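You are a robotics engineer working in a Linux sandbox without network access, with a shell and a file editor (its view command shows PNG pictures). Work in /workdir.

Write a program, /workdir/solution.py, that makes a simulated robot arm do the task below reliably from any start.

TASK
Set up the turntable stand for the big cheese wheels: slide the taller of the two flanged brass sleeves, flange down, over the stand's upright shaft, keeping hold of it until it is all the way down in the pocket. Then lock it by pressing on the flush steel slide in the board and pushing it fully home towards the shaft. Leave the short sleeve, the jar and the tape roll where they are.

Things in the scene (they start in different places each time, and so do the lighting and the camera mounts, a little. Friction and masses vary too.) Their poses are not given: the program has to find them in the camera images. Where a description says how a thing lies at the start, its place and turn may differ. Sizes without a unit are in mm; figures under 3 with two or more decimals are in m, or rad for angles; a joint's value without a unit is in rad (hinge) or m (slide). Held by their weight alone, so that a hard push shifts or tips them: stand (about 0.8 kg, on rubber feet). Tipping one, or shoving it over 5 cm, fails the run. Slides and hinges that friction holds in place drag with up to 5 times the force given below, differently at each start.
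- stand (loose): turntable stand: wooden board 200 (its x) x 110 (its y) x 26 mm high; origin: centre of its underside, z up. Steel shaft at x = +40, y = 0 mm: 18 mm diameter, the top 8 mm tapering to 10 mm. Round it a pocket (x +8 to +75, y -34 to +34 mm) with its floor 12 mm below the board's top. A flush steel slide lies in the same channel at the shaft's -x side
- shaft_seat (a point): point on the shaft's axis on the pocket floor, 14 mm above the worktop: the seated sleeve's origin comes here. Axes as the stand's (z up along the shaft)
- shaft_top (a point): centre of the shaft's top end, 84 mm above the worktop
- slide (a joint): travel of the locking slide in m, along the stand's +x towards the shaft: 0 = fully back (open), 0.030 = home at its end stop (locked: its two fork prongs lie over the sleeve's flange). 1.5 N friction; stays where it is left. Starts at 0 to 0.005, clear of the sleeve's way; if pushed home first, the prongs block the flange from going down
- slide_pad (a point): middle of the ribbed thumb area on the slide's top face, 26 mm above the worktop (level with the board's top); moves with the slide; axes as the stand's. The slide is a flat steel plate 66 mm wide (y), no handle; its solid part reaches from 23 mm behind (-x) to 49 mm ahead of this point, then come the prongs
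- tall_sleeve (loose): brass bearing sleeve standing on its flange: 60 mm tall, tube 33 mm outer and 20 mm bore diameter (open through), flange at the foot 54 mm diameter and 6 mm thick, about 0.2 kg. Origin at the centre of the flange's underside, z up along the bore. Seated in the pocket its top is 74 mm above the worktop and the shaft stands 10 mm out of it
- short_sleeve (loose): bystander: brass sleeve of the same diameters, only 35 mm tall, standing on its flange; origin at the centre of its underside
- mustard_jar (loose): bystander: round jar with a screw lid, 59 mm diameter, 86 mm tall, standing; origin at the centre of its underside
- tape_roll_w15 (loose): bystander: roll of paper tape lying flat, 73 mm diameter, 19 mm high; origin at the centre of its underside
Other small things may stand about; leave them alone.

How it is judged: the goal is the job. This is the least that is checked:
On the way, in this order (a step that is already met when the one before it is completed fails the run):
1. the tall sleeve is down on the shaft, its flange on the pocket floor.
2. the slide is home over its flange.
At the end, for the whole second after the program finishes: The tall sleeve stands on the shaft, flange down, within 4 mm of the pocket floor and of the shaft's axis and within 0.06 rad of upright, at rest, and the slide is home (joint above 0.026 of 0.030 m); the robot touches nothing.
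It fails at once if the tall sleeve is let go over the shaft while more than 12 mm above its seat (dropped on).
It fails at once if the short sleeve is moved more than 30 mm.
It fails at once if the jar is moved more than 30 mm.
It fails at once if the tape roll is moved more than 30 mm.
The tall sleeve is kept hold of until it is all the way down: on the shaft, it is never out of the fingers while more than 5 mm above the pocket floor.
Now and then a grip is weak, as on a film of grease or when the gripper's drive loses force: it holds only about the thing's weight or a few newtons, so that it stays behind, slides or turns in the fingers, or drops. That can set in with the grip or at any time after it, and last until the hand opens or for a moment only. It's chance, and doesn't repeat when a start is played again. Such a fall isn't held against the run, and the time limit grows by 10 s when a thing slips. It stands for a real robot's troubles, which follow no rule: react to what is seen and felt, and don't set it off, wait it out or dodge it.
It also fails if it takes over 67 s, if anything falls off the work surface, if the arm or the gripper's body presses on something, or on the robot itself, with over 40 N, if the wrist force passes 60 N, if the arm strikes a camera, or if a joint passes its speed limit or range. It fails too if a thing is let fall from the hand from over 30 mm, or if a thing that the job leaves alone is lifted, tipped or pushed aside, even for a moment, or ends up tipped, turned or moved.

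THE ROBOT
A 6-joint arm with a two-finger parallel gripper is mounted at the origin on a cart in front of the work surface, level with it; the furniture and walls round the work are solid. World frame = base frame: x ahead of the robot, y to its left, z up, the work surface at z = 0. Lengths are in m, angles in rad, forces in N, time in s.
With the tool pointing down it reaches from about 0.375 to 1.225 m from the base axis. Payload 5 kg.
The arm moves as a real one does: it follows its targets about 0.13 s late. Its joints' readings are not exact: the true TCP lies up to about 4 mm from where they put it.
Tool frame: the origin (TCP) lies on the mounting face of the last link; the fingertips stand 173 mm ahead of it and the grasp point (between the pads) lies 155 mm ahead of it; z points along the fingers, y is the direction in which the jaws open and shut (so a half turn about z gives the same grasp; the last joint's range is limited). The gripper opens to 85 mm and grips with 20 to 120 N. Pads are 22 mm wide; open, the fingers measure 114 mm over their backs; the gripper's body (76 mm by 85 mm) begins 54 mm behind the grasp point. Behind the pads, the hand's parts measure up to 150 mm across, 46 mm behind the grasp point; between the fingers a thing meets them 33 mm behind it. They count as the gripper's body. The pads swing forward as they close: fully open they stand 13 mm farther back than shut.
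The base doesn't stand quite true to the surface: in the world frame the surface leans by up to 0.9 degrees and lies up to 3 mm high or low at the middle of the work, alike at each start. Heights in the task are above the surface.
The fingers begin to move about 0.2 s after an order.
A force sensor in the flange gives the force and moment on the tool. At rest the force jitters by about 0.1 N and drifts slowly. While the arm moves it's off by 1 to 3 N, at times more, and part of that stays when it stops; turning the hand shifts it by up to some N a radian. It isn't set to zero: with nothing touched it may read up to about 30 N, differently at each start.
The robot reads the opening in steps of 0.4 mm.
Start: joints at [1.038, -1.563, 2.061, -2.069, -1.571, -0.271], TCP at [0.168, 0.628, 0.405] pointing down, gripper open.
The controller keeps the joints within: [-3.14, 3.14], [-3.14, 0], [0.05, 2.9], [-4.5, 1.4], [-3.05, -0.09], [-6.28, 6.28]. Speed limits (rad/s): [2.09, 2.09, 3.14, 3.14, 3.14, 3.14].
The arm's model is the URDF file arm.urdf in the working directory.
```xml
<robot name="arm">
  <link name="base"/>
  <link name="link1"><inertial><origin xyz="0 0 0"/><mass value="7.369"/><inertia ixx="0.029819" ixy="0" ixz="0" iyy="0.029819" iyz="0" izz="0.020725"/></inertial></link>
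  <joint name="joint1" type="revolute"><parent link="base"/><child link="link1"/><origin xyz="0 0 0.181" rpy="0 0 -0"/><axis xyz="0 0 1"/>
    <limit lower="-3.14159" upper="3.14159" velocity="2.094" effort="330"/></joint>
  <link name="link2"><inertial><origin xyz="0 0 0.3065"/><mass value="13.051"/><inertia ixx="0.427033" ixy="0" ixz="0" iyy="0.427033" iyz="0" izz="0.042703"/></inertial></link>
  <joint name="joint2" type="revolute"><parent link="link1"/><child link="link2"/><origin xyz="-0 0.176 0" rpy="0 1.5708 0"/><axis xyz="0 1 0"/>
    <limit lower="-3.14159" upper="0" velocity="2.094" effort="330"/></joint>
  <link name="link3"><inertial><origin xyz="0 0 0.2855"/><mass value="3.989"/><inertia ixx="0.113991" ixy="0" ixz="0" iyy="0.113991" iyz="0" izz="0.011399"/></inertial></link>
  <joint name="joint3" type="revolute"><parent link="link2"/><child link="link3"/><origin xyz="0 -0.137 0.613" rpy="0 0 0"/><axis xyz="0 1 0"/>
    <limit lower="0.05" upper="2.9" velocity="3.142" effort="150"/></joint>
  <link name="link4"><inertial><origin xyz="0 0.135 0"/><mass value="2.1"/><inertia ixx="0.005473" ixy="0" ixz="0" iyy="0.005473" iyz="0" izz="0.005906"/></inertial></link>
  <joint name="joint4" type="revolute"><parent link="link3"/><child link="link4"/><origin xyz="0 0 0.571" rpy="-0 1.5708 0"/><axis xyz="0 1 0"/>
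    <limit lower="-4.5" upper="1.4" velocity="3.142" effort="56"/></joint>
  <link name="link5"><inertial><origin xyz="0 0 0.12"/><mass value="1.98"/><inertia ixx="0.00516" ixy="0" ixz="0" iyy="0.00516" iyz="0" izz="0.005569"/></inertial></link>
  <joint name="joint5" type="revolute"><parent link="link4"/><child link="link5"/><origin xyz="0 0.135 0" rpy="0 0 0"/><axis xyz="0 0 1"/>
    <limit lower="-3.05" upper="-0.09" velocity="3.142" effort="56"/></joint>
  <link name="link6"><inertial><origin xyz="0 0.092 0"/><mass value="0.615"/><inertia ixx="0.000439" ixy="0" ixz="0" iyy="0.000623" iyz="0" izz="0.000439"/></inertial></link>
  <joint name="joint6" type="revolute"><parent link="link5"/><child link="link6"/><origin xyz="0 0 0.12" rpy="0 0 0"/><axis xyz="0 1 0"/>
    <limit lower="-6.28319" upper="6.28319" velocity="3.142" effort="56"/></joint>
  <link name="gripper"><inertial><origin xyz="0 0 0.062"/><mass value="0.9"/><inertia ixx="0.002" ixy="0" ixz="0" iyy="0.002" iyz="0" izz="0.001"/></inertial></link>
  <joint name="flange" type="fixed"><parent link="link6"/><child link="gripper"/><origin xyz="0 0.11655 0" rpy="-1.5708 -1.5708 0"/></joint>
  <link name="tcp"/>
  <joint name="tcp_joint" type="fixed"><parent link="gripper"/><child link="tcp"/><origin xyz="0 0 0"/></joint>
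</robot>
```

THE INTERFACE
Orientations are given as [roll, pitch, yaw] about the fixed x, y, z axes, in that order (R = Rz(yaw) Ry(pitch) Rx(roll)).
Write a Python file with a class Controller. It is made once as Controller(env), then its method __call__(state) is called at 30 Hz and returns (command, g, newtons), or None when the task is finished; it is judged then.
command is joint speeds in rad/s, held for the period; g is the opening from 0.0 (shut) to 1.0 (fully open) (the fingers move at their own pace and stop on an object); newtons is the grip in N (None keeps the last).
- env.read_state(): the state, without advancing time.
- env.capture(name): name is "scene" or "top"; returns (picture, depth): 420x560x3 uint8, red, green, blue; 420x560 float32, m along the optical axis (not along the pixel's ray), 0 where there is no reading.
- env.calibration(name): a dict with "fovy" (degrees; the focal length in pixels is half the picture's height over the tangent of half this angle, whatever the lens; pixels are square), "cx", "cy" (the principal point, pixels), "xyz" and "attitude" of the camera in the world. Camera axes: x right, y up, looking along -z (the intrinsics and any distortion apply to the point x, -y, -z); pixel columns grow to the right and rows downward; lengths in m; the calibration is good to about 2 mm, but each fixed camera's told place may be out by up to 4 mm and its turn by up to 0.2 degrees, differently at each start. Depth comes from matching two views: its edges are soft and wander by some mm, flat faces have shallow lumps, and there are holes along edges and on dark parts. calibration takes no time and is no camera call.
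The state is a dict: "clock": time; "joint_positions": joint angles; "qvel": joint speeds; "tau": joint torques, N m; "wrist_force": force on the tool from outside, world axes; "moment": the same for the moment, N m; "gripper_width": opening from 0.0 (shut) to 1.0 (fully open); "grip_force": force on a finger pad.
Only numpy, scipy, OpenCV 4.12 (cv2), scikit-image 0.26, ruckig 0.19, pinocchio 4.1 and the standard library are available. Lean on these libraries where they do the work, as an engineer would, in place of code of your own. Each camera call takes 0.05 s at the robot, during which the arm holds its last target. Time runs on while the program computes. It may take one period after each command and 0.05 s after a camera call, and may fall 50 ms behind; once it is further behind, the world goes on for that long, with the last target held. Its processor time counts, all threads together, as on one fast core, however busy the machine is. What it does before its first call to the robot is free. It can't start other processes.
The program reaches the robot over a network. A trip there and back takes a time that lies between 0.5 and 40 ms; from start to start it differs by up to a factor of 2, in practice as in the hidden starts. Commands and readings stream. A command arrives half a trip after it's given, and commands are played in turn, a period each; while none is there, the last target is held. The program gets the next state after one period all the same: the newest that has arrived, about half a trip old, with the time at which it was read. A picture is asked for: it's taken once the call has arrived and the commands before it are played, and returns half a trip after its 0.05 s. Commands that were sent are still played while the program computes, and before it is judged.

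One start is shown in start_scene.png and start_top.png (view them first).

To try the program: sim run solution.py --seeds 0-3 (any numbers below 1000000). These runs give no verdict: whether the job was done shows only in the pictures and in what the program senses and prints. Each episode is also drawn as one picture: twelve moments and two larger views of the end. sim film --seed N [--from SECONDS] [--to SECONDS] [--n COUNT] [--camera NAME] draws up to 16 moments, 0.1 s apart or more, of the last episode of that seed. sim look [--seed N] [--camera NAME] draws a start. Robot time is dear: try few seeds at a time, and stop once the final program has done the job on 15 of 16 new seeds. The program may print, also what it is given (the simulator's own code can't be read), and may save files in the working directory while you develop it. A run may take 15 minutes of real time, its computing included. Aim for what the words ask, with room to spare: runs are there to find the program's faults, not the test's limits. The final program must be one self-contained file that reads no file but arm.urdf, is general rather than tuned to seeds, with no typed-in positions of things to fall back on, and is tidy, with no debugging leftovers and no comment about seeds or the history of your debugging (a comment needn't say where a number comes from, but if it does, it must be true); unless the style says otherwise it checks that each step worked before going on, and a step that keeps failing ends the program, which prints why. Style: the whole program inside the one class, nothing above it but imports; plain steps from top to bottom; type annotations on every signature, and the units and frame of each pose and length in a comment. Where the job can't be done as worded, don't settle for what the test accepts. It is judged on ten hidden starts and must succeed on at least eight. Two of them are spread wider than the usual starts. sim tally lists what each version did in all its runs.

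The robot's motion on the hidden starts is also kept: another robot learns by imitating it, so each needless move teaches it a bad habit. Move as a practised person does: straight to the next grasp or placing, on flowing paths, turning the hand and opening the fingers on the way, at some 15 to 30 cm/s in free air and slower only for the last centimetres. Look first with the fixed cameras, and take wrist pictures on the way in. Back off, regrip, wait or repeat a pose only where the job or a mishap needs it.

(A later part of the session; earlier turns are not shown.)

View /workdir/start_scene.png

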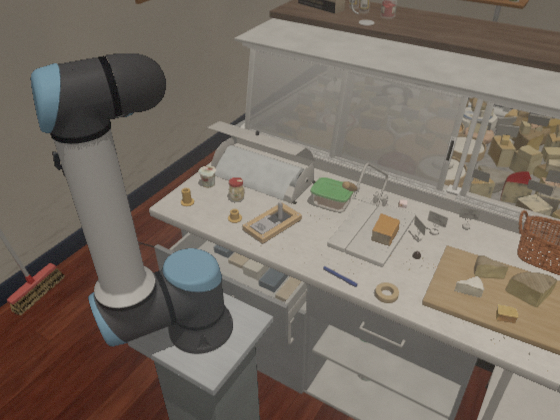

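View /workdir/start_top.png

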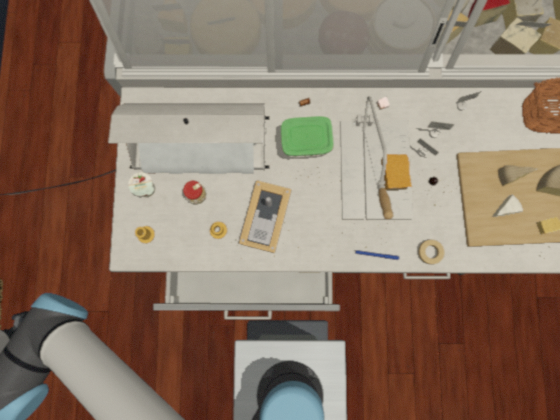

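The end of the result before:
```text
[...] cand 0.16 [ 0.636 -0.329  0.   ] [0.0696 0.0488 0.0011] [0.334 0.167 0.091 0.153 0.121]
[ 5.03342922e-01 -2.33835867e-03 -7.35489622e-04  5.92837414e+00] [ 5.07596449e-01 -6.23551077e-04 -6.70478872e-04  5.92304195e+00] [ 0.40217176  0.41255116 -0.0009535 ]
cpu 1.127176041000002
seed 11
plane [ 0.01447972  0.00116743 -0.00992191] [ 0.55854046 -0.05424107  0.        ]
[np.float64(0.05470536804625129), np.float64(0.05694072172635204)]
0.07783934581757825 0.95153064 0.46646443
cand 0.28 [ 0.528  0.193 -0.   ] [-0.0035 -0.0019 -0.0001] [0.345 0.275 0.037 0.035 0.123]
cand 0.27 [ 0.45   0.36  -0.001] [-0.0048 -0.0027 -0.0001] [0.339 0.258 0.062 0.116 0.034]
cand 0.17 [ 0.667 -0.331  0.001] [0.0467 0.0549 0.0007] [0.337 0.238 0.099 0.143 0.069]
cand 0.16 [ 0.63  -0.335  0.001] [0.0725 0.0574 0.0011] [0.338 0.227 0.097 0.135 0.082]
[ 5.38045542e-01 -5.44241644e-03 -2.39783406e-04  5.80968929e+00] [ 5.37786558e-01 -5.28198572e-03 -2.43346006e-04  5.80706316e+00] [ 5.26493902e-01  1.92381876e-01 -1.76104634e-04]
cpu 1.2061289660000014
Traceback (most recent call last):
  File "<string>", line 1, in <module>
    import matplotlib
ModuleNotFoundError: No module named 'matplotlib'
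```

```bash
cd /workdir; cat solution.py tail.py > dev.py; time sim run dev.py --seeds 0-1; ls pics logs
```

```text
seed 0: ran (22.04 s, 0.39 s of it while the program computed)
  peaks (forces smoothed over 0.04 s; joint_speed as a share of its limit): {'wrist_N': 45.61, 'joint_speed': 0.35}
  printed:
    plane [0.01089643 0.00075493 0.00398873] [ 0.56866521 -0.05720221  0.        ]
    [np.float64(0.050743451575796475), np.float64(0.049661559809153745), np.float64(0.4370756572788439)]
    0.08491505117421715 0.9591667 0.53833336
    cand 0.30 [ 0.497  0.429 -0.   ] [-0.0023  0.0008 -0.    ] [0.333 0.199 0.028 0.049 0.148]
    cand 0.26 [ 0.484  0.228 -0.001] [-0.0048 -0.0012 -0.0001] [0.331 0.18  0.035 0.139 0.056]
    cand 0.19 [ 0.675 -0.334  0.001] [0.0523 0.0527 0.0006] [0.331 0.198 0.107 0.119 0.073]
    cand 0.16 [ 0.638 -0.332  0.001] [0.0703 0.0499 0.0008] [0.332 0.179 0.099 0.151 0.103]
    [ 4.88068518e-01  5.78587409e-02 -7.91337321e-04  5.79379254e+00] [ 4.87195096e-01  5.84783025e-02 -8.00386599e-04  5.78864772e+00] [ 4.96353191e-01  4.29142358e-01 -4.20776531e-04]
    0.002736279819791713 0.9337713599750628
    off [0.02763034 0.01073579 0.00030919]
    seat -0.008133333333333194 11.675
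    touch 0.00040000000000007065 16.775
    pushed 82 19.5417 [ 0.88256801 -0.47009352  0.00926232]
    /workdir/logs/1799217380.30.pkl
seed 1: ran (20.67 s, 0.54 s of it while the program computed)
  peaks (forces smoothed over 0.04 s; joint_speed as a share of its limit): {'wrist_N': 46.03, 'joint_speed': 0.27}
  printed:
    plane [ 0.01226098  0.00267567 -0.01033913] [ 0.56602236 -0.04389479  0.        ]
    [np.float64(0.04355544025888414), np.float64(0.042320683812130507)]
    0.07664726005864647 0.52272725 0.87710434
    cand 0.25 [ 0.465  0.307 -0.   ] [ 0.0047 -0.0025  0.0001] [0.302 0.226 0.033 0.036 0.13 ]
    cand 0.23 [ 0.45   0.208 -0.001] [ 0.0028 -0.004   0.    ] [0.304 0.214 0.034 0.12  0.035]
    cand 0.18 [ 0.671 -0.326  0.001] [0.0512 0.0524 0.0008] [0.34  0.224 0.097 0.148 0.076]
    cand 0.16 [ 0.632 -0.327  0.   ] [0.0659 0.0443 0.0009] [0.34  0.206 0.097 0.149 0.124]
    [ 0.49830569 -0.02438014 -0.00077804  0.44871617] [ 0.50247996 -0.02568816 -0.00073036  0.4450214 ] [ 4.66838946e-01  3.05811551e-01 -2.80380894e-04]
    0.22769084461088465 0.04470736496093518
    off [-5.11273911e-03  7.20798465e-04 -6.07617427e-05]
    seat 0.00017824600403623658 10.2333
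    touch 0.000400000000000124 14.7667
    pushed 99 18.1 [0.90092994 0.43379282 0.01220761]
    /workdir/logs/1799217379.85.pkl
seed 0 drawn, picture: /workdir/pics/film_14_0.png
seed 1 drawn, picture: /workdir/pics/film_14_1.png
2 run
logs:
1799217379.85.pkl
1799217380.30.pkl

pics:
film_14_0.png
film_14_1.png

real	1m7.955s
user	0m0.046s
sys	0m0.021s
```

View /workdir/pics/film_14_0.png

View /workdir/pics/film_14_1.png

```bash
cd /workdir; cat > pl.py <<'E'
import pickle,sys,numpy as np
L=pickle.load(open(sys.argv[1],'rb')); a,b,st=float(sys.argv[2]),float(sys.argv[3]),int(sys.argv[4])
f=lambda v,k=1,p=1:' '.join(f'{x*k:7.{p}f}' for x in v)
for r in L['rows'][::st]:
    if a<=r['clock']<=b: print(f"{r['clock']:5.2f} c{f(r['cmd'],1e3)} e{f(r['act']-r['cmd'],1e3)} F{f(r['wrist_force']-r['zero'])} M{f(r['moment'],1,2)} w{r['gripper_width']*85:5.1f} g{r['grip_force']:5.1f}")
E
python3 pl.py logs/1799217379.85.pkl 0 30 3
```

```bash
cd /workdir; python3 pl.py logs/1799217380.30.pkl 2.5 8 2;python3 pl.py logs/1799217380.30.pkl 16.5 20.5 2
```

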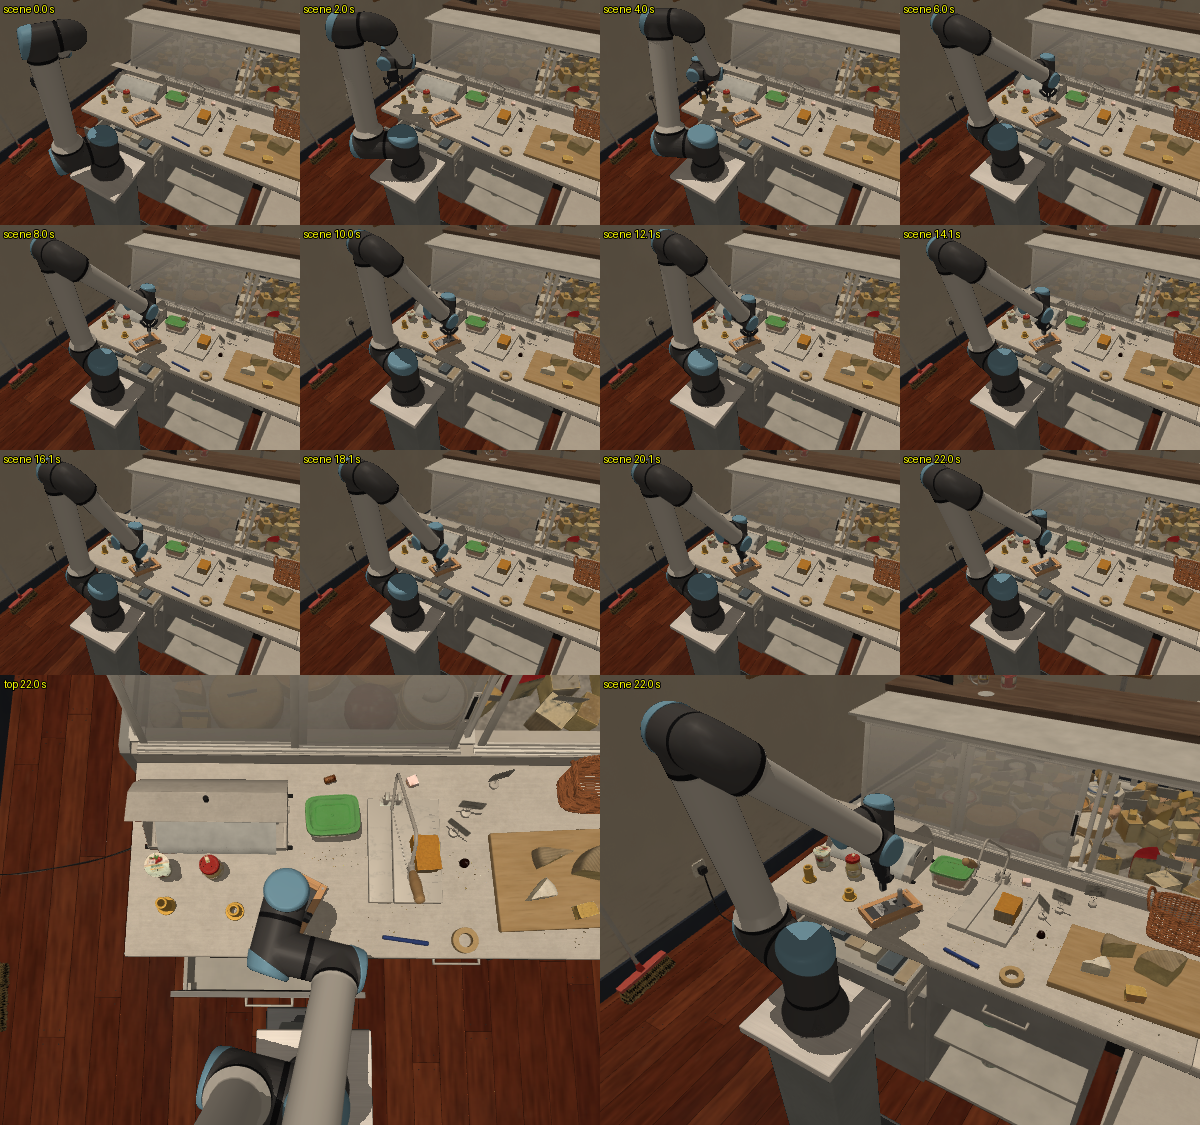

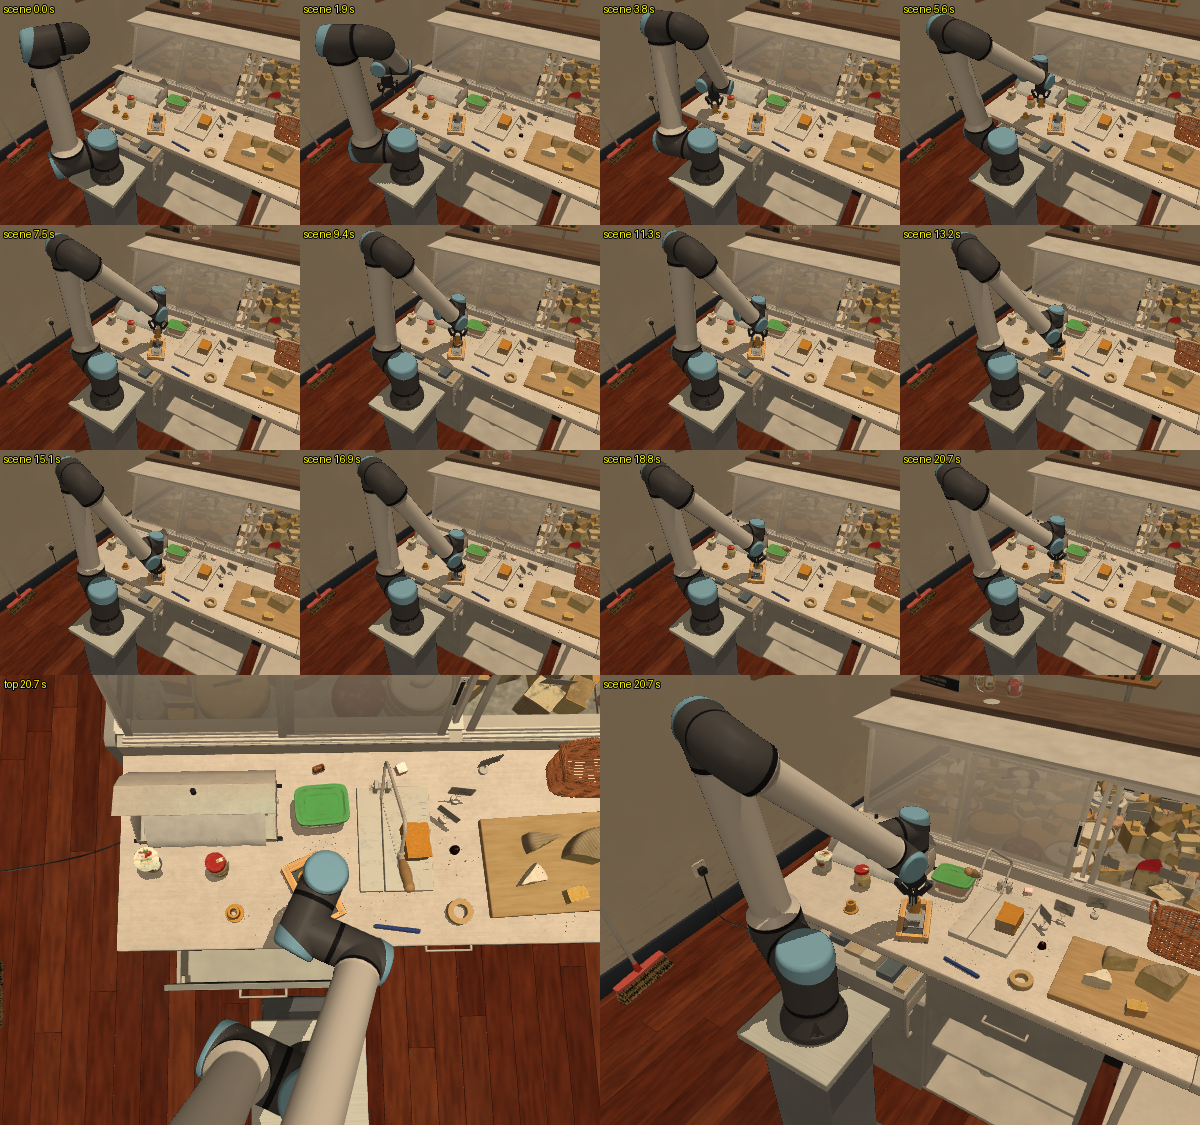

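```text
 0.00 c  168.3   627.8   249.7 e   -0.0     0.0     0.0 F    0.7    -5.3    -2.3 M  -0.06    0.02   -0.06 w 85.2 g  0.0
 0.62 c  169.5   626.5   249.2 e   -1.2     1.4     0.5 F    0.9    -5.0    -2.4 M  -0.05    0.03   -0.06 w 85.2 g  0.0
 0.72 c  175.0   620.6   247.1 e   -5.8     6.4     2.4 F    0.1    -4.9    -3.2 M   0.00    0.08   -0.05 w 85.2 g  0.0
 0.82 c  185.6   609.0   242.8 e  -12.8    14.0     5.2 F   -0.2    -4.2    -2.3 M   0.05    0.11   -0.05 w 72.8 g  0.0
 0.93 c  201.1   592.2   236.6 e  -20.2    22.1     8.2 F   -0.9    -3.9    -2.7 M   0.06    0.12   -0.06 w 65.0 g  0.0
 1.02 c  219.2   572.6   229.3 e  -25.2    27.8    10.3 F   -0.6    -4.7    -2.1 M   0.02    0.09   -0.05 w 65.0 g  0.0
 1.12 c  237.5   552.7   222.0 e  -27.0    29.9    11.0 F   -0.2    -5.0    -2.6 M  -0.03    0.05   -0.06 w 65.0 g  0.0
 1.23 c  255.8   532.8   214.6 e  -27.5    30.4    11.2 F   -0.7    -5.1    -2.1 M  -0.05    0.03   -0.05 w 65.0 g  0.0
 1.32 c  274.1   512.9   207.3 e  -27.5    30.5    11.2 F    0.5    -5.1    -1.7 M  -0.07    0.03   -0.07 w 65.0 g  0.0
 1.43 c  292.4   493.1   200.0 e  -27.6    30.6    11.2 F    2.0    -4.6    -3.0 M  -0.06    0.03   -0.06 w 65.0 g  0.0
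 1.52 c  310.7   473.2   192.6 e  -27.6    30.6    11.2 F    0.1    -5.4    -1.9 M  -0.06    0.03   -0.06 w 65.0 g  0.0
 1.62 c  329.0   453.3   185.3 e  -27.6    30.6    11.2 F   -1.0    -4.6    -3.0 M  -0.07    0.04   -0.07 w 65.0 g  0.0
 1.73 c  347.4   433.4   178.0 e  -27.6    30.6    11.2 F   -1.6    -5.8    -2.4 M  -0.06    0.04   -0.07 w 65.0 g  0.0
 1.82 c  365.7   413.6   170.6 e  -27.6    30.6    11.2 F   -0.3    -4.7    -0.8 M  -0.06    0.04   -0.07 w 65.0 g  0.0
 1.93 c  384.0   393.7   163.3 e  -27.6    30.6    11.2 F    0.1    -5.7    -1.8 M  -0.06    0.05   -0.07 w 65.0 g  0.0
 2.02 c  402.3   373.8   155.9 e  -27.6    30.7    11.2 F   -1.3    -5.8    -2.8 M  -0.05    0.05   -0.07 w 65.0 g  0.0
 2.12 c  420.6   353.9   148.6 e  -27.6    30.7    11.2 F   -1.7    -4.3    -2.2 M  -0.06    0.06   -0.08 w 65.0 g  0.0
 2.23 c  438.1   334.9   141.3 e  -26.9    29.9    11.2 F    0.9    -4.6    -2.5 M  -0.06    0.06   -0.08 w 65.0 g  0.0
 2.33 c  452.2   319.7   131.8 e  -23.1    25.7    13.3 F   -0.7    -6.0    -1.6 M  -0.11    0.02   -0.09 w 65.0 g  0.0
 2.42 c  461.2   310.1   117.6 e  -16.5    18.5    19.0 F   -1.1    -7.0    -1.7 M  -0.15   -0.02   -0.09 w 65.0 g  0.0
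 2.52 c  465.1   306.1   101.5 e   -9.0    10.2    23.2 F   -1.3    -5.7    -0.8 M  -0.16   -0.04   -0.08 w 65.0 g  0.0
 2.62 c  465.8   305.6    86.2 e   -3.3     3.7    23.4 F   -1.1    -5.9    -1.4 M  -0.14   -0.01   -0.08 w 65.0 g  0.0
 2.73 c  466.0   305.6    71.2 e   -0.9     0.9    23.1 F   -1.3    -7.1    -1.9 M  -0.10    0.03   -0.09 w 65.0 g  0.0
 2.83 c  466.1   305.7    57.2 e   -0.3     0.2    22.0 F   -1.6    -6.1    -1.7 M  -0.06    0.06   -0.09 w 65.0 g  0.0
 2.92 c  466.2   305.7    48.2 e   -0.1     0.0    16.6 F   -2.2    -5.9    -2.3 M  -0.04    0.07   -0.09 w 65.0 g  0.0
 3.02 c  466.3   305.7    45.8 e   -0.2    -0.1     7.8 F   -1.3    -6.3    -2.7 M  -0.04    0.06   -0.09 w 65.0 g  0.0
 3.12 c  466.3   305.7    45.7 e   -0.2    -0.1     2.2 F   -1.7    -5.9    -2.5 M  -0.05    0.07   -0.09 w 65.0 g  0.0
 3.23 c  466.3   305.7    45.7 e   -0.1    -0.0     0.5 F   -1.3    -5.8    -2.4 M  -0.05    0.06   -0.09 w 65.0 g  0.0
 3.33 c  466.3   305.7    45.7 e   -0.0    -0.0     0.1 F   -1.7    -5.7    -2.0 M  -0.06    0.06   -0.09 w 65.0 g  0.0
 3.42 c  466.3   305.7    45.7 e   -0.0    -0.0     0.0 F   -1.6    -5.5    -2.2 M  -0.05    0.07   -0.09 w 51.9 g  0.0
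 3.52 c  466.3   305.7    45.7 e   -0.0    -0.0    -0.0 F    1.1   -11.8     1.3 M  -1.42   -0.75   -0.11 w 37.1 g  1.9
 3.62 c  466.3   305.7    45.7 e    0.3     0.1     0.3 F   -2.5    -5.7     4.2 M  -0.03    0.31   -0.09 w 32.2 g 59.1
 3.73 c  466.3   305.7    45.7 e    0.3     0.1     0.3 F   -2.4    -5.7     4.2 M  -0.02    0.32   -0.09 w 32.2 g 59.1
 3.83 c  466.3   305.7    45.7 e    0.3     0.1     0.3 F   -2.5    -5.7     4.0 M  -0.03    0.32   -0.08 w 32.2 g 59.1
 3.92 c  466.3   305.7    45.7 e    0.3     0.1     0.3 F   -2.4    -5.8     4.3 M  -0.02    0.32   -0.08 w 32.2 g 59.1
 4.03 c  466.3   305.7    45.7 e    0.3     0.1     0.3 F   -2.8    -5.9     4.2 M  -0.02    0.31   -0.08 w 32.2 g 59.1
 4.12 c  466.3   305.7    47.7 e    0.3     0.1    -1.6 F   -0.8    -5.1    -0.2 M   0.13   -0.16   -0.08 w 32.2 g 59.2
 4.22 c  466.1   305.7    56.0 e   -0.1    -0.0    -9.1 F   -1.5    -6.0    -5.6 M  -0.05    0.08   -0.09 w 32.2 g 59.6
 4.33 c  466.0   305.6    71.8 e   -0.1    -0.1   -19.5 F   -1.7    -5.8    -5.7 M  -0.05    0.08   -0.08 w 32.2 g 59.6
 4.42 c  465.7   305.6    91.4 e    0.0    -0.0   -27.2 F   -1.7    -6.9    -4.8 M  -0.05    0.07   -0.09 w 32.2 g 59.6
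 4.53 c  465.5   305.4   111.4 e    0.2     0.2   -30.0 F   -0.2    -5.2    -4.6 M  -0.05    0.07   -0.08 w 32.2 g 59.6
 4.62 c  465.9   302.5   130.3 e   -0.2     2.9   -29.6 F   -0.3    -5.8    -4.4 M  -0.01    0.08   -0.09 w 32.2 g 59.6
 4.72 c  467.8   292.8   144.0 e   -1.8    10.8   -24.0 F   -1.5    -5.2    -3.5 M   0.08    0.10   -0.09 w 32.2 g 59.6
 4.83 c  471.5   275.4   149.9 e   -4.2    21.6   -13.9 F   -1.8    -4.0    -3.8 M   0.15    0.11   -0.08 w 32.2 g 59.6
 4.92 c  476.7   251.0   150.9 e   -6.6    32.4    -5.1 F   -2.3    -4.2    -4.1 M   0.15    0.11   -0.09 w 32.2 g 59.6
 5.03 c  482.6   223.8   151.0 e   -8.0    39.0    -1.4 F   -2.1    -5.3    -3.9 M   0.08    0.10   -0.08 w 32.2 g 59.6
 5.12 c  488.5   196.4   151.1 e   -8.5    41.1    -0.5 F   -1.2    -6.0    -3.8 M  -0.01    0.07   -0.08 w 32.2 g 59.6
 5.22 c  494.4   169.0   151.1 e   -8.7    41.7    -0.3 F   -1.5    -4.5    -4.2 M  -0.04    0.07   -0.08 w 32.2 g 59.6
 5.33 c  500.3   141.6   151.2 e   -8.7    41.8    -0.3 F   -2.9    -6.0    -3.8 M  -0.05    0.07   -0.08 w 32.2 g 59.6
 5.42 c  506.2   114.3   151.3 e   -8.7    41.9    -0.3 F   -1.9    -6.0    -5.6 M  -0.05    0.07   -0.08 w 32.2 g 59.6
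 5.53 c  512.1    86.9   151.4 e   -8.7    41.9    -0.3 F   -1.0    -5.8    -3.5 M  -0.05    0.07   -0.08 w 32.2 g 59.6
 5.62 c  518.0    59.5   151.5 e   -8.7    42.0    -0.3 F   -2.3    -5.0    -4.3 M  -0.05    0.07   -0.08 w 32.2 g 59.6
 5.72 c  523.7    33.3   151.6 e   -8.5    40.9    -0.3 F   -1.9    -5.2    -4.9 M  -0.06    0.06   -0.08 w 32.2 g 59.6
 5.83 c  528.2    12.3   151.0 e   -7.3    35.3     0.5 F   -2.0    -6.0    -4.5 M  -0.15    0.06   -0.09 w 32.2 g 59.6
 5.92 c  531.1    -1.0   147.0 e   -5.2    25.3     4.1 F   -2.3    -6.1    -5.0 M  -0.23    0.03   -0.09 w 32.2 g 59.6
 6.03 c  532.4    -6.6   142.7 e   -2.8    13.9     5.9 F   -1.1    -7.1    -4.1 M  -0.26    0.03   -0.09 w 32.2 g 59.6
 6.12 c  532.6    -7.4   141.7 e   -1.1     5.1     3.1 F   -1.4    -6.3    -4.7 M  -0.22    0.04   -0.09 w 32.2 g 59.6
 6.22 c  532.6    -7.4   141.7 e   -0.4     1.3     0.7 F   -1.8    -5.5    -4.4 M  -0.12    0.06   -0.09 w 32.2 g 59.6
 6.33 c  532.6    -7.4   141.7 e   -0.2     0.3     0.0 F   -1.9    -5.6    -4.5 M  -0.07    0.07   -0.08 w 32.2 g 59.6
 6.53 c  532.8    -7.4   141.5 e   -0.3     0.1     0.0 F    0.0     0.1    -0.3 M  -0.05    0.08   -0.08 w 32.2 g 59.6
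 6.63 c  534.7    -7.7   139.3 e   -2.1     0.3     2.1 F    0.1     0.1     0.1 M  -0.05    0.11   -0.07 w 32.2 g 59.6
 6.73 c  537.2    -8.0   136.4 e   -3.4     0.5     3.7 F   -0.2    -0.7     0.6 M  -0.05    0.10   -0.08 w 32.2 g 59.6
 6.83 c  537.8    -8.1   135.8 e   -2.0     0.3     2.0 F    0.4     0.0    -0.9 M  -0.05    0.04   -0.08 w 32.2 g 59.6
 6.93 c  537.8    -8.1   134.8 e   -0.7     0.1     1.4 F    0.3    -0.0    -0.3 M  -0.06    0.05   -0.09 w 32.2 g 59.6
 7.03 c  537.8    -8.1   133.3 e   -0.3     0.0     1.9 F    0.9    -0.3     0.0 M  -0.05    0.06   -0.09 w 32.2 g 59.6
 7.13 c  537.8    -8.1   131.8 e   -0.2     0.0     2.1 F    0.2    -0.1     0.5 M  -0.05    0.06   -0.10 w 32.2 g 59.6
 7.23 c  537.9    -8.1   130.3 e   -0.2     0.0     2.1 F    0.4    -0.7    -0.2 M  -0.05    0.07   -0.09 w 32.2 g 59.6
 7.33 c  537.9    -8.1   128.8 e   -0.2     0.0     2.1 F    0.2    -0.4     0.2 M  -0.06    0.07   -0.08 w 32.2 g 59.6
 7.43 c  537.9    -8.1   127.3 e   -0.2     0.0     2.1 F    0.5    -0.3     0.4 M  -0.05    0.07   -0.09 w 32.2 g 59.6
 7.53 c  537.9    -8.1   125.8 e   -0.2     0.0     2.1 F   -0.1    -0.4     0.0 M  -0.08    0.14   -0.08 w 32.2 g 59.6
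 7.63 c  537.9    -8.1   124.3 e   -0.2     0.0     2.1 F   -1.8    -1.2     2.1 M  -0.40    0.79   -0.09 w 32.2 g 59.7
 7.73 c  537.9    -8.2   122.8 e   -0.2    -0.0     2.2 F   -4.4    -3.0     5.3 M  -0.93    1.65   -0.10 w 32.2 g 60.0
 7.83 c  537.7    -8.3   121.3 e   -0.1    -0.1     2.2 F   -4.6    -3.3     5.4 M  -1.07    1.65   -0.09 w 32.2 g 60.0
 7.93 c  537.6    -8.4   119.8 e   -0.2     0.0     2.1 F   -2.4    -2.7     1.1 M  -0.74    1.02   -0.10 w 32.2 g 59.6
 8.03 c  537.6    -8.4   118.3 e   -0.3     0.0     2.0 F   -2.5    -2.5     1.0 M  -0.72    1.02   -0.09 w 32.2 g 59.6
 8.13 c  537.6    -8.4   115.9 e   -0.3     0.0     2.9 F   -2.3    -2.1     1.1 M  -0.68    1.01   -0.09 w 32.2 g 59.6
 8.23 c  537.6    -8.5   111.9 e   -0.3     0.0     4.9 F   -2.7    -1.6     0.8 M  -0.64    1.08   -0.09 w 32.2 g 59.6
 8.33 c  537.6    -8.5   107.9 e   -0.3     0.0     5.6 F   -2.7    -2.4     1.1 M  -0.62    1.05   -0.10 w 32.2 g 59.6
 8.43 c  537.6    -8.5   103.9 e   -0.3     0.0     5.8 F   -2.3    -1.7     0.7 M  -0.59    0.97   -0.09 w 32.2 g 59.6
 8.53 c  537.6    -8.5    99.9 e   -0.3     0.0     5.9 F   -2.6    -1.8     0.9 M  -0.55    0.90   -0.09 w 32.2 g 59.6
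 8.63 c  537.6    -8.6    95.9 e   -0.3     0.0     5.9 F   -2.4    -1.5     1.0 M  -0.51    0.85   -0.09 w 32.2 g 59.6
 8.73 c  537.6    -8.6    91.9 e   -0.3     0.0     5.9 F   -1.5    -1.9     0.3 M  -0.49    0.80   -0.09 w 32.2 g 59.6
 8.83 c  537.6    -8.6    87.9 e   -0.3     0.0     5.9 F   -1.9    -1.9     1.0 M  -0.48    0.75   -0.09 w 32.2 g 59.6
 8.93 c  537.6    -8.6    83.9 e   -0.3     0.0     5.9 F   -2.2    -1.6     0.1 M  -0.46    0.73   -0.09 w 32.2 g 59.6
 9.03 c  537.7    -8.6    79.9 e   -0.3     0.0     5.9 F   -1.3    -2.0     0.3 M  -0.42    0.67   -0.09 w 32.2 g 59.6
 9.13 c  537.7    -8.6    75.9 e   -0.3     0.0     5.9 F   -1.6    -1.5     0.9 M  -0.39    0.62   -0.10 w 32.2 g 59.6
 9.23 c  537.8    -8.6    71.9 e   -0.3     0.0     5.9 F   -1.0    -1.1     0.9 M  -0.37    0.60   -0.09 w 32.2 g 59.6
 9.33 c  537.8    -8.6    67.9 e   -0.3     0.0     5.9 F   -1.3    -1.2     0.8 M  -0.35    0.57   -0.09 w 32.2 g 59.6
 9.43 c  537.8    -8.6    66.1 e   -0.3     0.0     3.8 F   -0.9    -1.1     0.4 M  -0.32    0.50   -0.09 w 32.2 g 59.6
 9.53 c  537.9    -8.6    65.3 e   -0.3     0.0     1.8 F   -0.8    -1.0     0.1 M  -0.27    0.35   -0.09 w 32.2 g 59.5
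 9.63 c  537.9    -8.6    64.5 e   -0.3     0.1     1.2 F   -0.6    -0.8     0.3 M  -0.26    0.42   -0.09 w 32.2 g 59.6
 9.73 c  537.9    -8.6    63.7 e   -0.3     0.0     1.1 F   -0.7    -0.9     0.8 M  -0.26    0.45   -0.09 w 32.2 g 59.6
 9.83 c  537.9    -8.6    62.9 e   -0.3     0.0     1.0 F   -1.0    -1.0     0.7 M  -0.27    0.48   -0.09 w 32.2 g 59.6
 9.93 c  537.9    -8.6    62.1 e   -0.3     0.0     1.0 F   -0.9    -0.7     0.4 M  -0.26    0.48   -0.08 w 32.2 g 59.6
10.03 c  537.9    -8.6    61.3 e   -0.3     0.0     1.1 F   -1.0    -1.1     0.4 M  -0.27    0.48   -0.09 w 32.2 g 59.6
10.13 c  537.9    -8.6    60.5 e   -0.3     0.0     1.0 F   -1.0    -1.2     0.7 M  -0.27    0.47   -0.09 w 32.2 g 59.6
10.23 c  537.9    -8.6    59.9 e   -0.2    -0.0     0.9 F   -8.0     0.4    17.0 M   0.19    2.39   -0.09 w 32.2 g 61.1
10.33 c  537.9    -8.6    59.9 e    0.0    -0.1     0.7 F  -19.7     2.7    37.5 M   0.94    5.64   -0.09 w 32.2 g 63.4
10.43 c  537.9    -8.6    59.9 e    0.1    -0.1     0.6 F  -22.0     3.1    41.7 M   1.07    6.31   -0.09 w 32.2 g 63.8
10.53 c  537.9    -8.6    59.9 e    0.1    -0.1     0.6 F  -22.1     3.0    41.6 M   1.08    6.40   -0.09 w 32.2 g 63.8
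10.63 c  537.9    -8.6    59.9 e    0.1    -0.1     0.6 F  -22.4     3.2    41.8 M   1.08    6.41   -0.09 w 32.2 g 63.8
10.73 c  537.9    -8.6    59.9 e    0.1    -0.1     0.6 F  -22.3     3.1    41.9 M   1.08    6.41   -0.09 w 32.2 g 63.8
10.83 c  537.9    -8.6    59.9 e    0.0    -0.0     0.2 F    0.6    -0.4     2.0 M  -0.05    0.08   -0.09 w 45.6 g  0.0
10.93 c  537.9    -8.6    59.9 e    0.0    -0.0     0.0 F    0.5    -0.5     2.2 M  -0.06    0.07   -0.09 w 59.4 g  0.0
11.03 c  537.9    -8.6    59.9 e    0.0     0.0     0.0 F    0.9    -0.2     2.2 M  -0.05    0.06   -0.09 w 60.1 g  0.0
11.13 c  537.9    -8.6    60.0 e   -0.0    -0.0    -0.0 F    0.7    -0.2     2.5 M  -0.05    0.07   -0.09 w 60.1 g  0.0
11.23 c  537.9    -8.6    61.9 e    0.0     0.0    -1.9 F    0.7    -0.5     2.1 M  -0.05    0.06   -0.10 w 60.1 g  0.0
11.33 c  537.8    -8.6    70.1 e    0.0     0.0    -9.0 F    0.6     0.2     1.5 M  -0.05    0.06   -0.09 w 60.1 g  0.0
11.43 c  537.6    -8.6    83.9 e    0.0     0.1   -17.4 F   -0.1    -0.8     0.3 M  -0.05    0.08   -0.09 w 60.1 g  0.0
11.53 c  537.4    -8.7    98.6 e    0.1     0.1   -21.3 F    0.5    -1.3     1.2 M  -0.05    0.07   -0.09 w 60.1 g  0.0
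11.63 c  537.3    -8.7   110.0 e    0.3     0.0   -19.0 F   -0.4    -0.6     1.9 M  -0.05    0.09   -0.09 w 60.1 g  0.0
11.73 c  537.2    -8.7   114.5 e    0.4    -0.0   -10.9 F    0.8    -0.8     2.3 M  -0.05    0.08   -0.09 w 60.1 g  0.0
11.83 c  537.2    -8.7   114.9 e    0.3    -0.1    -3.6 F    0.4    -0.6     3.2 M  -0.05    0.07   -0.10 w 60.1 g  0.0
11.93 c  536.5    -9.0   114.9 e    0.9     0.3    -0.8 F    0.8    -0.6     2.2 M  -0.05    0.07   -0.09 w 60.1 g  0.0
12.03 c  531.2   -11.4   114.8 e    5.6     2.4     0.0 F    1.5    -0.5     2.0 M  -0.02    0.01   -0.09 w 60.1 g  0.0
12.13 c  518.9   -16.9   114.4 e   14.5     6.3     0.4 F    1.6     0.2     1.4 M   0.00   -0.06   -0.09 w 51.9 g  0.0
12.23 c  501.6   -24.5   114.0 e   22.8     9.9     0.7 F    1.1     1.0     2.2 M  -0.00   -0.05   -0.08 w 36.7 g  0.0
12.33 c  483.3   -32.6   113.5 e   26.6    11.5     0.8 F    1.9    -0.9     1.7 M  -0.03    0.01   -0.09 w 21.9 g  0.0
12.43 c  465.8   -40.4   113.0 e   26.9    11.6     0.9 F    0.7    -1.2     2.3 M  -0.05    0.06   -0.09 w  7.1 g  0.0
12.53 c  452.7   -46.2   110.3 e   22.4     9.7     3.1 F   -0.2    -0.7     2.6 M  -0.08    0.13   -0.08 w  0.0 g  0.0
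12.63 c  446.8   -48.9   101.3 e   13.6     5.8    10.3 F   -0.6    -0.6     3.7 M  -0.10    0.20   -0.09 w  0.0 g  0.0
12.73 c  445.9   -49.3    87.2 e    5.3     2.2    18.1 F   -0.8    -1.2     3.9 M  -0.10    0.19   -0.09 w  0.0 g  0.0
12.83 c  446.0   -49.3    72.2 e    1.4     0.5    21.6 F    0.3    -0.5     2.7 M  -0.07    0.13   -0.09 w  0.0 g  0.0
12.93 c  446.2   -49.3    59.0 e    0.3    -0.0    20.9 F    1.0     0.1     2.8 M  -0.06    0.08   -0.09 w  0.0 g  0.0
13.03 c  446.3   -49.2    51.9 e    0.0    -0.1    14.3 F   -0.1    -0.2     2.3 M  -0.05    0.07   -0.09 w  0.0 g  0.0
13.13 c  446.3   -49.2    50.5 e   -0.1     0.0     5.9 F    0.4     0.1     2.1 M  -0.05    0.07   -0.09 w  0.0 g  0.0
13.23 c  446.3   -49.2    50.5 e   -0.2     0.1     1.5 F    0.5    -0.2     1.9 M  -0.04    0.07   -0.09 w  0.0 g  0.0
13.33 c  446.3   -49.2    50.5 e   -0.1     0.0     0.3 F    0.4     0.0     2.1 M  -0.04    0.07   -0.09 w  0.0 g  0.0
13.43 c  446.3   -49.2    50.5 e   -0.0     0.0     0.1 F    0.4    -0.0     2.3 M  -0.05    0.06   -0.09 w  0.0 g  0.0
13.53 c  446.3   -49.2    50.1 e   -0.0     0.0     0.4 F    0.1     0.1     0.3 M  -0.04    0.07   -0.09 w  0.0 g  0.0
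13.63 c  446.3   -49.2    49.5 e   -0.0    -0.0     0.8 F   -0.0    -0.2    -0.2 M  -0.05    0.07   -0.09 w  0.0 g  0.0
13.73 c  446.3   -49.2    48.9 e   -0.0     0.0     0.9 F    0.0     0.2    -0.1 M  -0.05    0.07   -0.09 w  0.0 g  0.0
13.83 c  446.3   -49.2    48.3 e   -0.0    -0.0     0.9 F    0.4    -0.1    -0.5 M  -0.05    0.07   -0.09 w  0.0 g  0.0
13.93 c  446.3   -49.2    47.7 e   -0.0     0.0     0.9 F   -0.1     0.3    -0.4 M  -0.05    0.08   -0.09 w  0.0 g  0.0
14.03 c  446.4   -49.2    47.1 e   -0.0    -0.0     0.9 F    0.1     0.3    -0.5 M  -0.05    0.07   -0.09 w  0.0 g  0.0
14.13 c  446.4   -49.2    46.5 e   -0.0    -0.0     0.9 F   -0.2     0.2    -0.4 M  -0.05    0.07   -0.09 w  0.0 g  0.0
14.23 c  446.4   -49.2    45.9 e   -0.0    -0.0     0.9 F    0.1     0.1    -0.1 M  -0.05    0.07   -0.09 w  0.0 g  0.0
14.33 c  446.4   -49.2    45.3 e   -0.0    -0.0     0.9 F   -0.1    -0.3    -0.2 M  -0.04    0.07   -0.09 w  0.0 g  0.0
14.43 c  446.4   -49.2    44.7 e   -0.0    -0.0     0.9 F   -0.2     0.1    -0.6 M  -0.06    0.07   -0.09 w  0.0 g  0.0
14.53 c  446.4   -49.2    44.1 e   -0.0    -0.0     0.9 F   -0.3     0.1    -0.5 M  -0.05    0.07   -0.09 w  0.0 g  0.0
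14.63 c  446.4   -49.2    43.5 e   -0.0    -0.0     0.9 F    0.1    -0.1    -0.5 M  -0.04    0.07   -0.09 w  0.0 g  0.0
14.73 c  446.4   -49.2    42.9 e   -0.0     0.0     0.9 F   -0.3     0.3     0.0 M  -0.04    0.08   -0.09 w  0.0 g  0.2
14.83 c  446.4   -49.2    42.9 e    0.1    -0.1     0.6 F   -9.2     4.0    22.4 M   1.11    2.67   -0.06 w -0.0 g 11.4
14.93 c  446.4   -49.2    42.9 e    0.3    -0.1     0.4 F  -10.8     6.7    27.7 M   1.84    3.02   -0.06 w -0.0 g 14.0
15.03 c  446.4   -49.2    43.0 e    0.3    -0.1     0.4 F  -10.6     6.5    27.3 M   1.85    3.00   -0.06 w -0.0 g 13.8
15.13 c  446.4   -49.2    43.1 e    0.3    -0.1     0.3 F   -9.5     6.2    25.2 M   1.75    2.74   -0.06 w -0.0 g 12.7
15.23 c  446.4   -49.2    43.1 e    0.3    -0.1     0.3 F   -8.7     5.9    23.1 M   1.65    2.45   -0.06 w -0.0 g 11.6
15.33 c  446.4   -49.2    43.1 e    0.3    -0.1     0.3 F   -8.0     5.6    21.3 M   1.58    2.26   -0.06 w -0.0 g 10.9
15.43 c  446.4   -49.2    43.1 e    0.3    -0.1     0.3 F   -7.4     5.4    20.8 M   1.53    2.13   -0.07 w -0.0 g 10.5
15.53 c  446.4   -49.2    43.1 e    0.3    -0.1     0.4 F   -7.2     5.4    19.9 M   1.51    2.06   -0.06 w -0.0 g 10.2
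15.63 c  446.4   -49.2    43.1 e    0.3    -0.1     0.4 F   -7.1     5.3    19.7 M   1.51    2.05   -0.06 w -0.0 g 10.2
15.73 c  446.4   -49.2    43.1 e    0.3    -0.1     0.3 F   -7.0     5.4    19.9 M   1.52    2.05   -0.07 w -0.0 g 10.2
15.83 c  448.0   -48.4    43.2 e   -1.3    -0.8     0.3 F   -9.6     3.9    21.5 M   1.13    2.73   -0.06 w -0.0 g 11.0
15.93 c  449.6   -47.7    43.2 e   -2.0    -1.2     0.3 F   -9.9     4.4    22.0 M   1.22    2.75   -0.07 w -0.0 g 11.2
16.03 c  451.3   -46.9    43.2 e   -2.2    -1.3     0.3 F  -10.4     3.8    21.5 M   1.20    2.74   -0.07 w -0.0 g 11.0
16.13 c  452.9   -46.1    43.3 e   -2.3    -1.3     0.3 F  -10.1     3.8    21.0 M   1.17    2.72   -0.07 w -0.0 g 10.8
16.23 c  454.5   -45.3    43.3 e   -2.3    -1.3     0.3 F   -9.7     4.1    20.9 M   1.15    2.71   -0.07 w -0.0 g 10.7
16.33 c  456.1   -44.5    43.3 e   -2.3    -1.3     0.3 F   -9.4     3.9    20.9 M   1.14    2.70   -0.07 w -0.0 g 10.6
16.43 c  457.8   -43.8    43.4 e   -2.3    -1.3     0.3 F   -9.5     3.7    20.7 M   1.13    2.70   -0.07 w -0.0 g 10.5
16.53 c  459.4   -43.0    43.4 e   -2.3    -1.3     0.3 F   -9.7     4.2    20.3 M   1.13    2.70   -0.07 w -0.0 g 10.5
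16.63 c  461.0   -42.2    43.4 e   -2.3    -1.3     0.3 F   -9.5     4.1    20.4 M   1.14    2.72   -0.07 w -0.0 g 10.5
16.73 c  462.6   -41.4    43.5 e   -2.3    -1.2     0.3 F   -9.6     4.1    20.7 M   1.16    2.71   -0.07 w -0.0 g 10.5
16.83 c  464.2   -40.6    43.5 e   -2.3    -1.2     0.3 F   -9.6     4.1    19.9 M   1.17    2.72   -0.07 w -0.0 g 10.5
16.93 c  465.9   -39.9    43.5 e   -2.3    -1.2     0.3 F   -9.4     4.1    20.6 M   1.19    2.74   -0.07 w -0.0 g 10.5
17.03 c  467.5   -39.1    43.5 e   -2.3    -1.2     0.2 F   -9.4     3.8    20.7 M   1.21    2.74   -0.07 w -0.0 g 10.5
17.13 c  469.1   -38.3    43.6 e   -2.3    -1.2     0.2 F  -10.0     4.4    20.6 M   1.22    2.74   -0.07 w -0.0 g 10.5
17.23 c  470.7   -37.5    43.6 e   -2.3    -1.2     0.2 F   -9.6     4.3    20.4 M   1.23    2.75   -0.07 w -0.0 g 10.5
17.33 c  472.4   -36.7    43.6 e   -2.3    -1.2     0.2 F  -10.0     4.1    19.8 M   1.24    2.77   -0.06 w -0.0 g 10.5
17.43 c  474.0   -36.0    43.6 e   -2.4    -1.2     0.2 F   -9.8     4.3    20.5 M   1.28    2.77   -0.07 w -0.0 g 10.5
17.53 c  475.6   -35.2    43.7 e   -2.6    -1.4     0.1 F  -17.7    -2.8    26.4 M  -0.80    5.15   -0.08 w  0.0 g 13.7
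17.63 c  477.2   -34.4    43.7 e   -2.5    -1.6     0.2 F  -13.6    -4.9    19.2 M  -1.43    3.86   -0.09 w  0.0 g 10.0
17.73 c  478.8   -33.6    43.7 e   -2.5    -1.7     0.3 F  -12.3    -5.0    17.7 M  -1.56    3.58   -0.09 w  0.0 g  9.2
17.83 c  480.5   -32.8    43.7 e   -2.5    -1.7     0.3 F  -12.6    -5.0    18.1 M  -1.61    3.59   -0.09 w  0.0 g  9.3
17.93 c  482.1   -32.0    43.7 e   -2.4    -1.7     0.3 F  -12.8    -5.0    18.5 M  -1.64    3.66   -0.09 w  0.0 g  9.5
18.03 c  483.7   -31.3    43.8 e   -2.4    -1.7     0.3 F  -13.0    -5.6    18.9 M  -1.67    3.70   -0.11 w  0.0 g  9.7
18.13 c  484.2   -31.0    44.0 e   -1.4    -1.2     0.1 F  -12.9    -5.6    19.1 M  -1.67    3.69   -0.11 w  0.0 g  9.8
18.23 c  484.2   -31.0    47.6 e   -0.3    -0.6    -3.4 F   -7.9    -5.8     9.5 M  -1.60    2.27   -0.12 w  0.0 g  5.0
18.33 c  484.1   -31.0    58.1 e   -0.0    -0.0   -11.9 F    0.4    -0.2    -1.5 M  -0.05    0.06   -0.10 w  0.0 g  0.0
18.43 c  483.9   -31.1    72.7 e    0.0     0.1   -19.3 F   -0.1    -0.2    -1.4 M  -0.05    0.08   -0.09 w  0.0 g  0.0
18.53 c  483.7   -31.1    87.7 e    0.2     0.0   -22.2 F   -0.6    -0.2     0.2 M  -0.05    0.07   -0.09 w  0.0 g  0.0
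18.63 c  483.5   -31.2   102.7 e    0.4    -0.0   -22.8 F    0.2    -0.1    -0.8 M  -0.05    0.07   -0.09 w  0.0 g  0.0
18.73 c  483.4   -31.2   115.7 e    0.4    -0.0   -21.0 F   -0.5    -1.1    -0.2 M  -0.05    0.09   -0.09 w  0.0 g  0.0
18.83 c  483.3   -31.2   122.5 e    0.4    -0.1   -14.0 F   -0.5     0.2     0.5 M  -0.05    0.08   -0.09 w  0.0 g  0.0
18.93 c  483.3   -31.2   123.7 e    0.4    -0.1    -5.6 F    0.1    -0.6     0.7 M  -0.05    0.08   -0.10 w  0.0 g  0.0
19.03 c  483.3   -31.2   123.8 e    0.3    -0.1    -1.4 F   -0.4    -0.4    -0.1 M  -0.05    0.09   -0.10 w  0.0 g  0.0
19.13 c  483.3   -31.2   123.8 e    0.1    -0.0    -0.3 F    0.1    -0.3    -0.7 M  -0.05    0.09   -0.10 w  0.0 g  0.0
```

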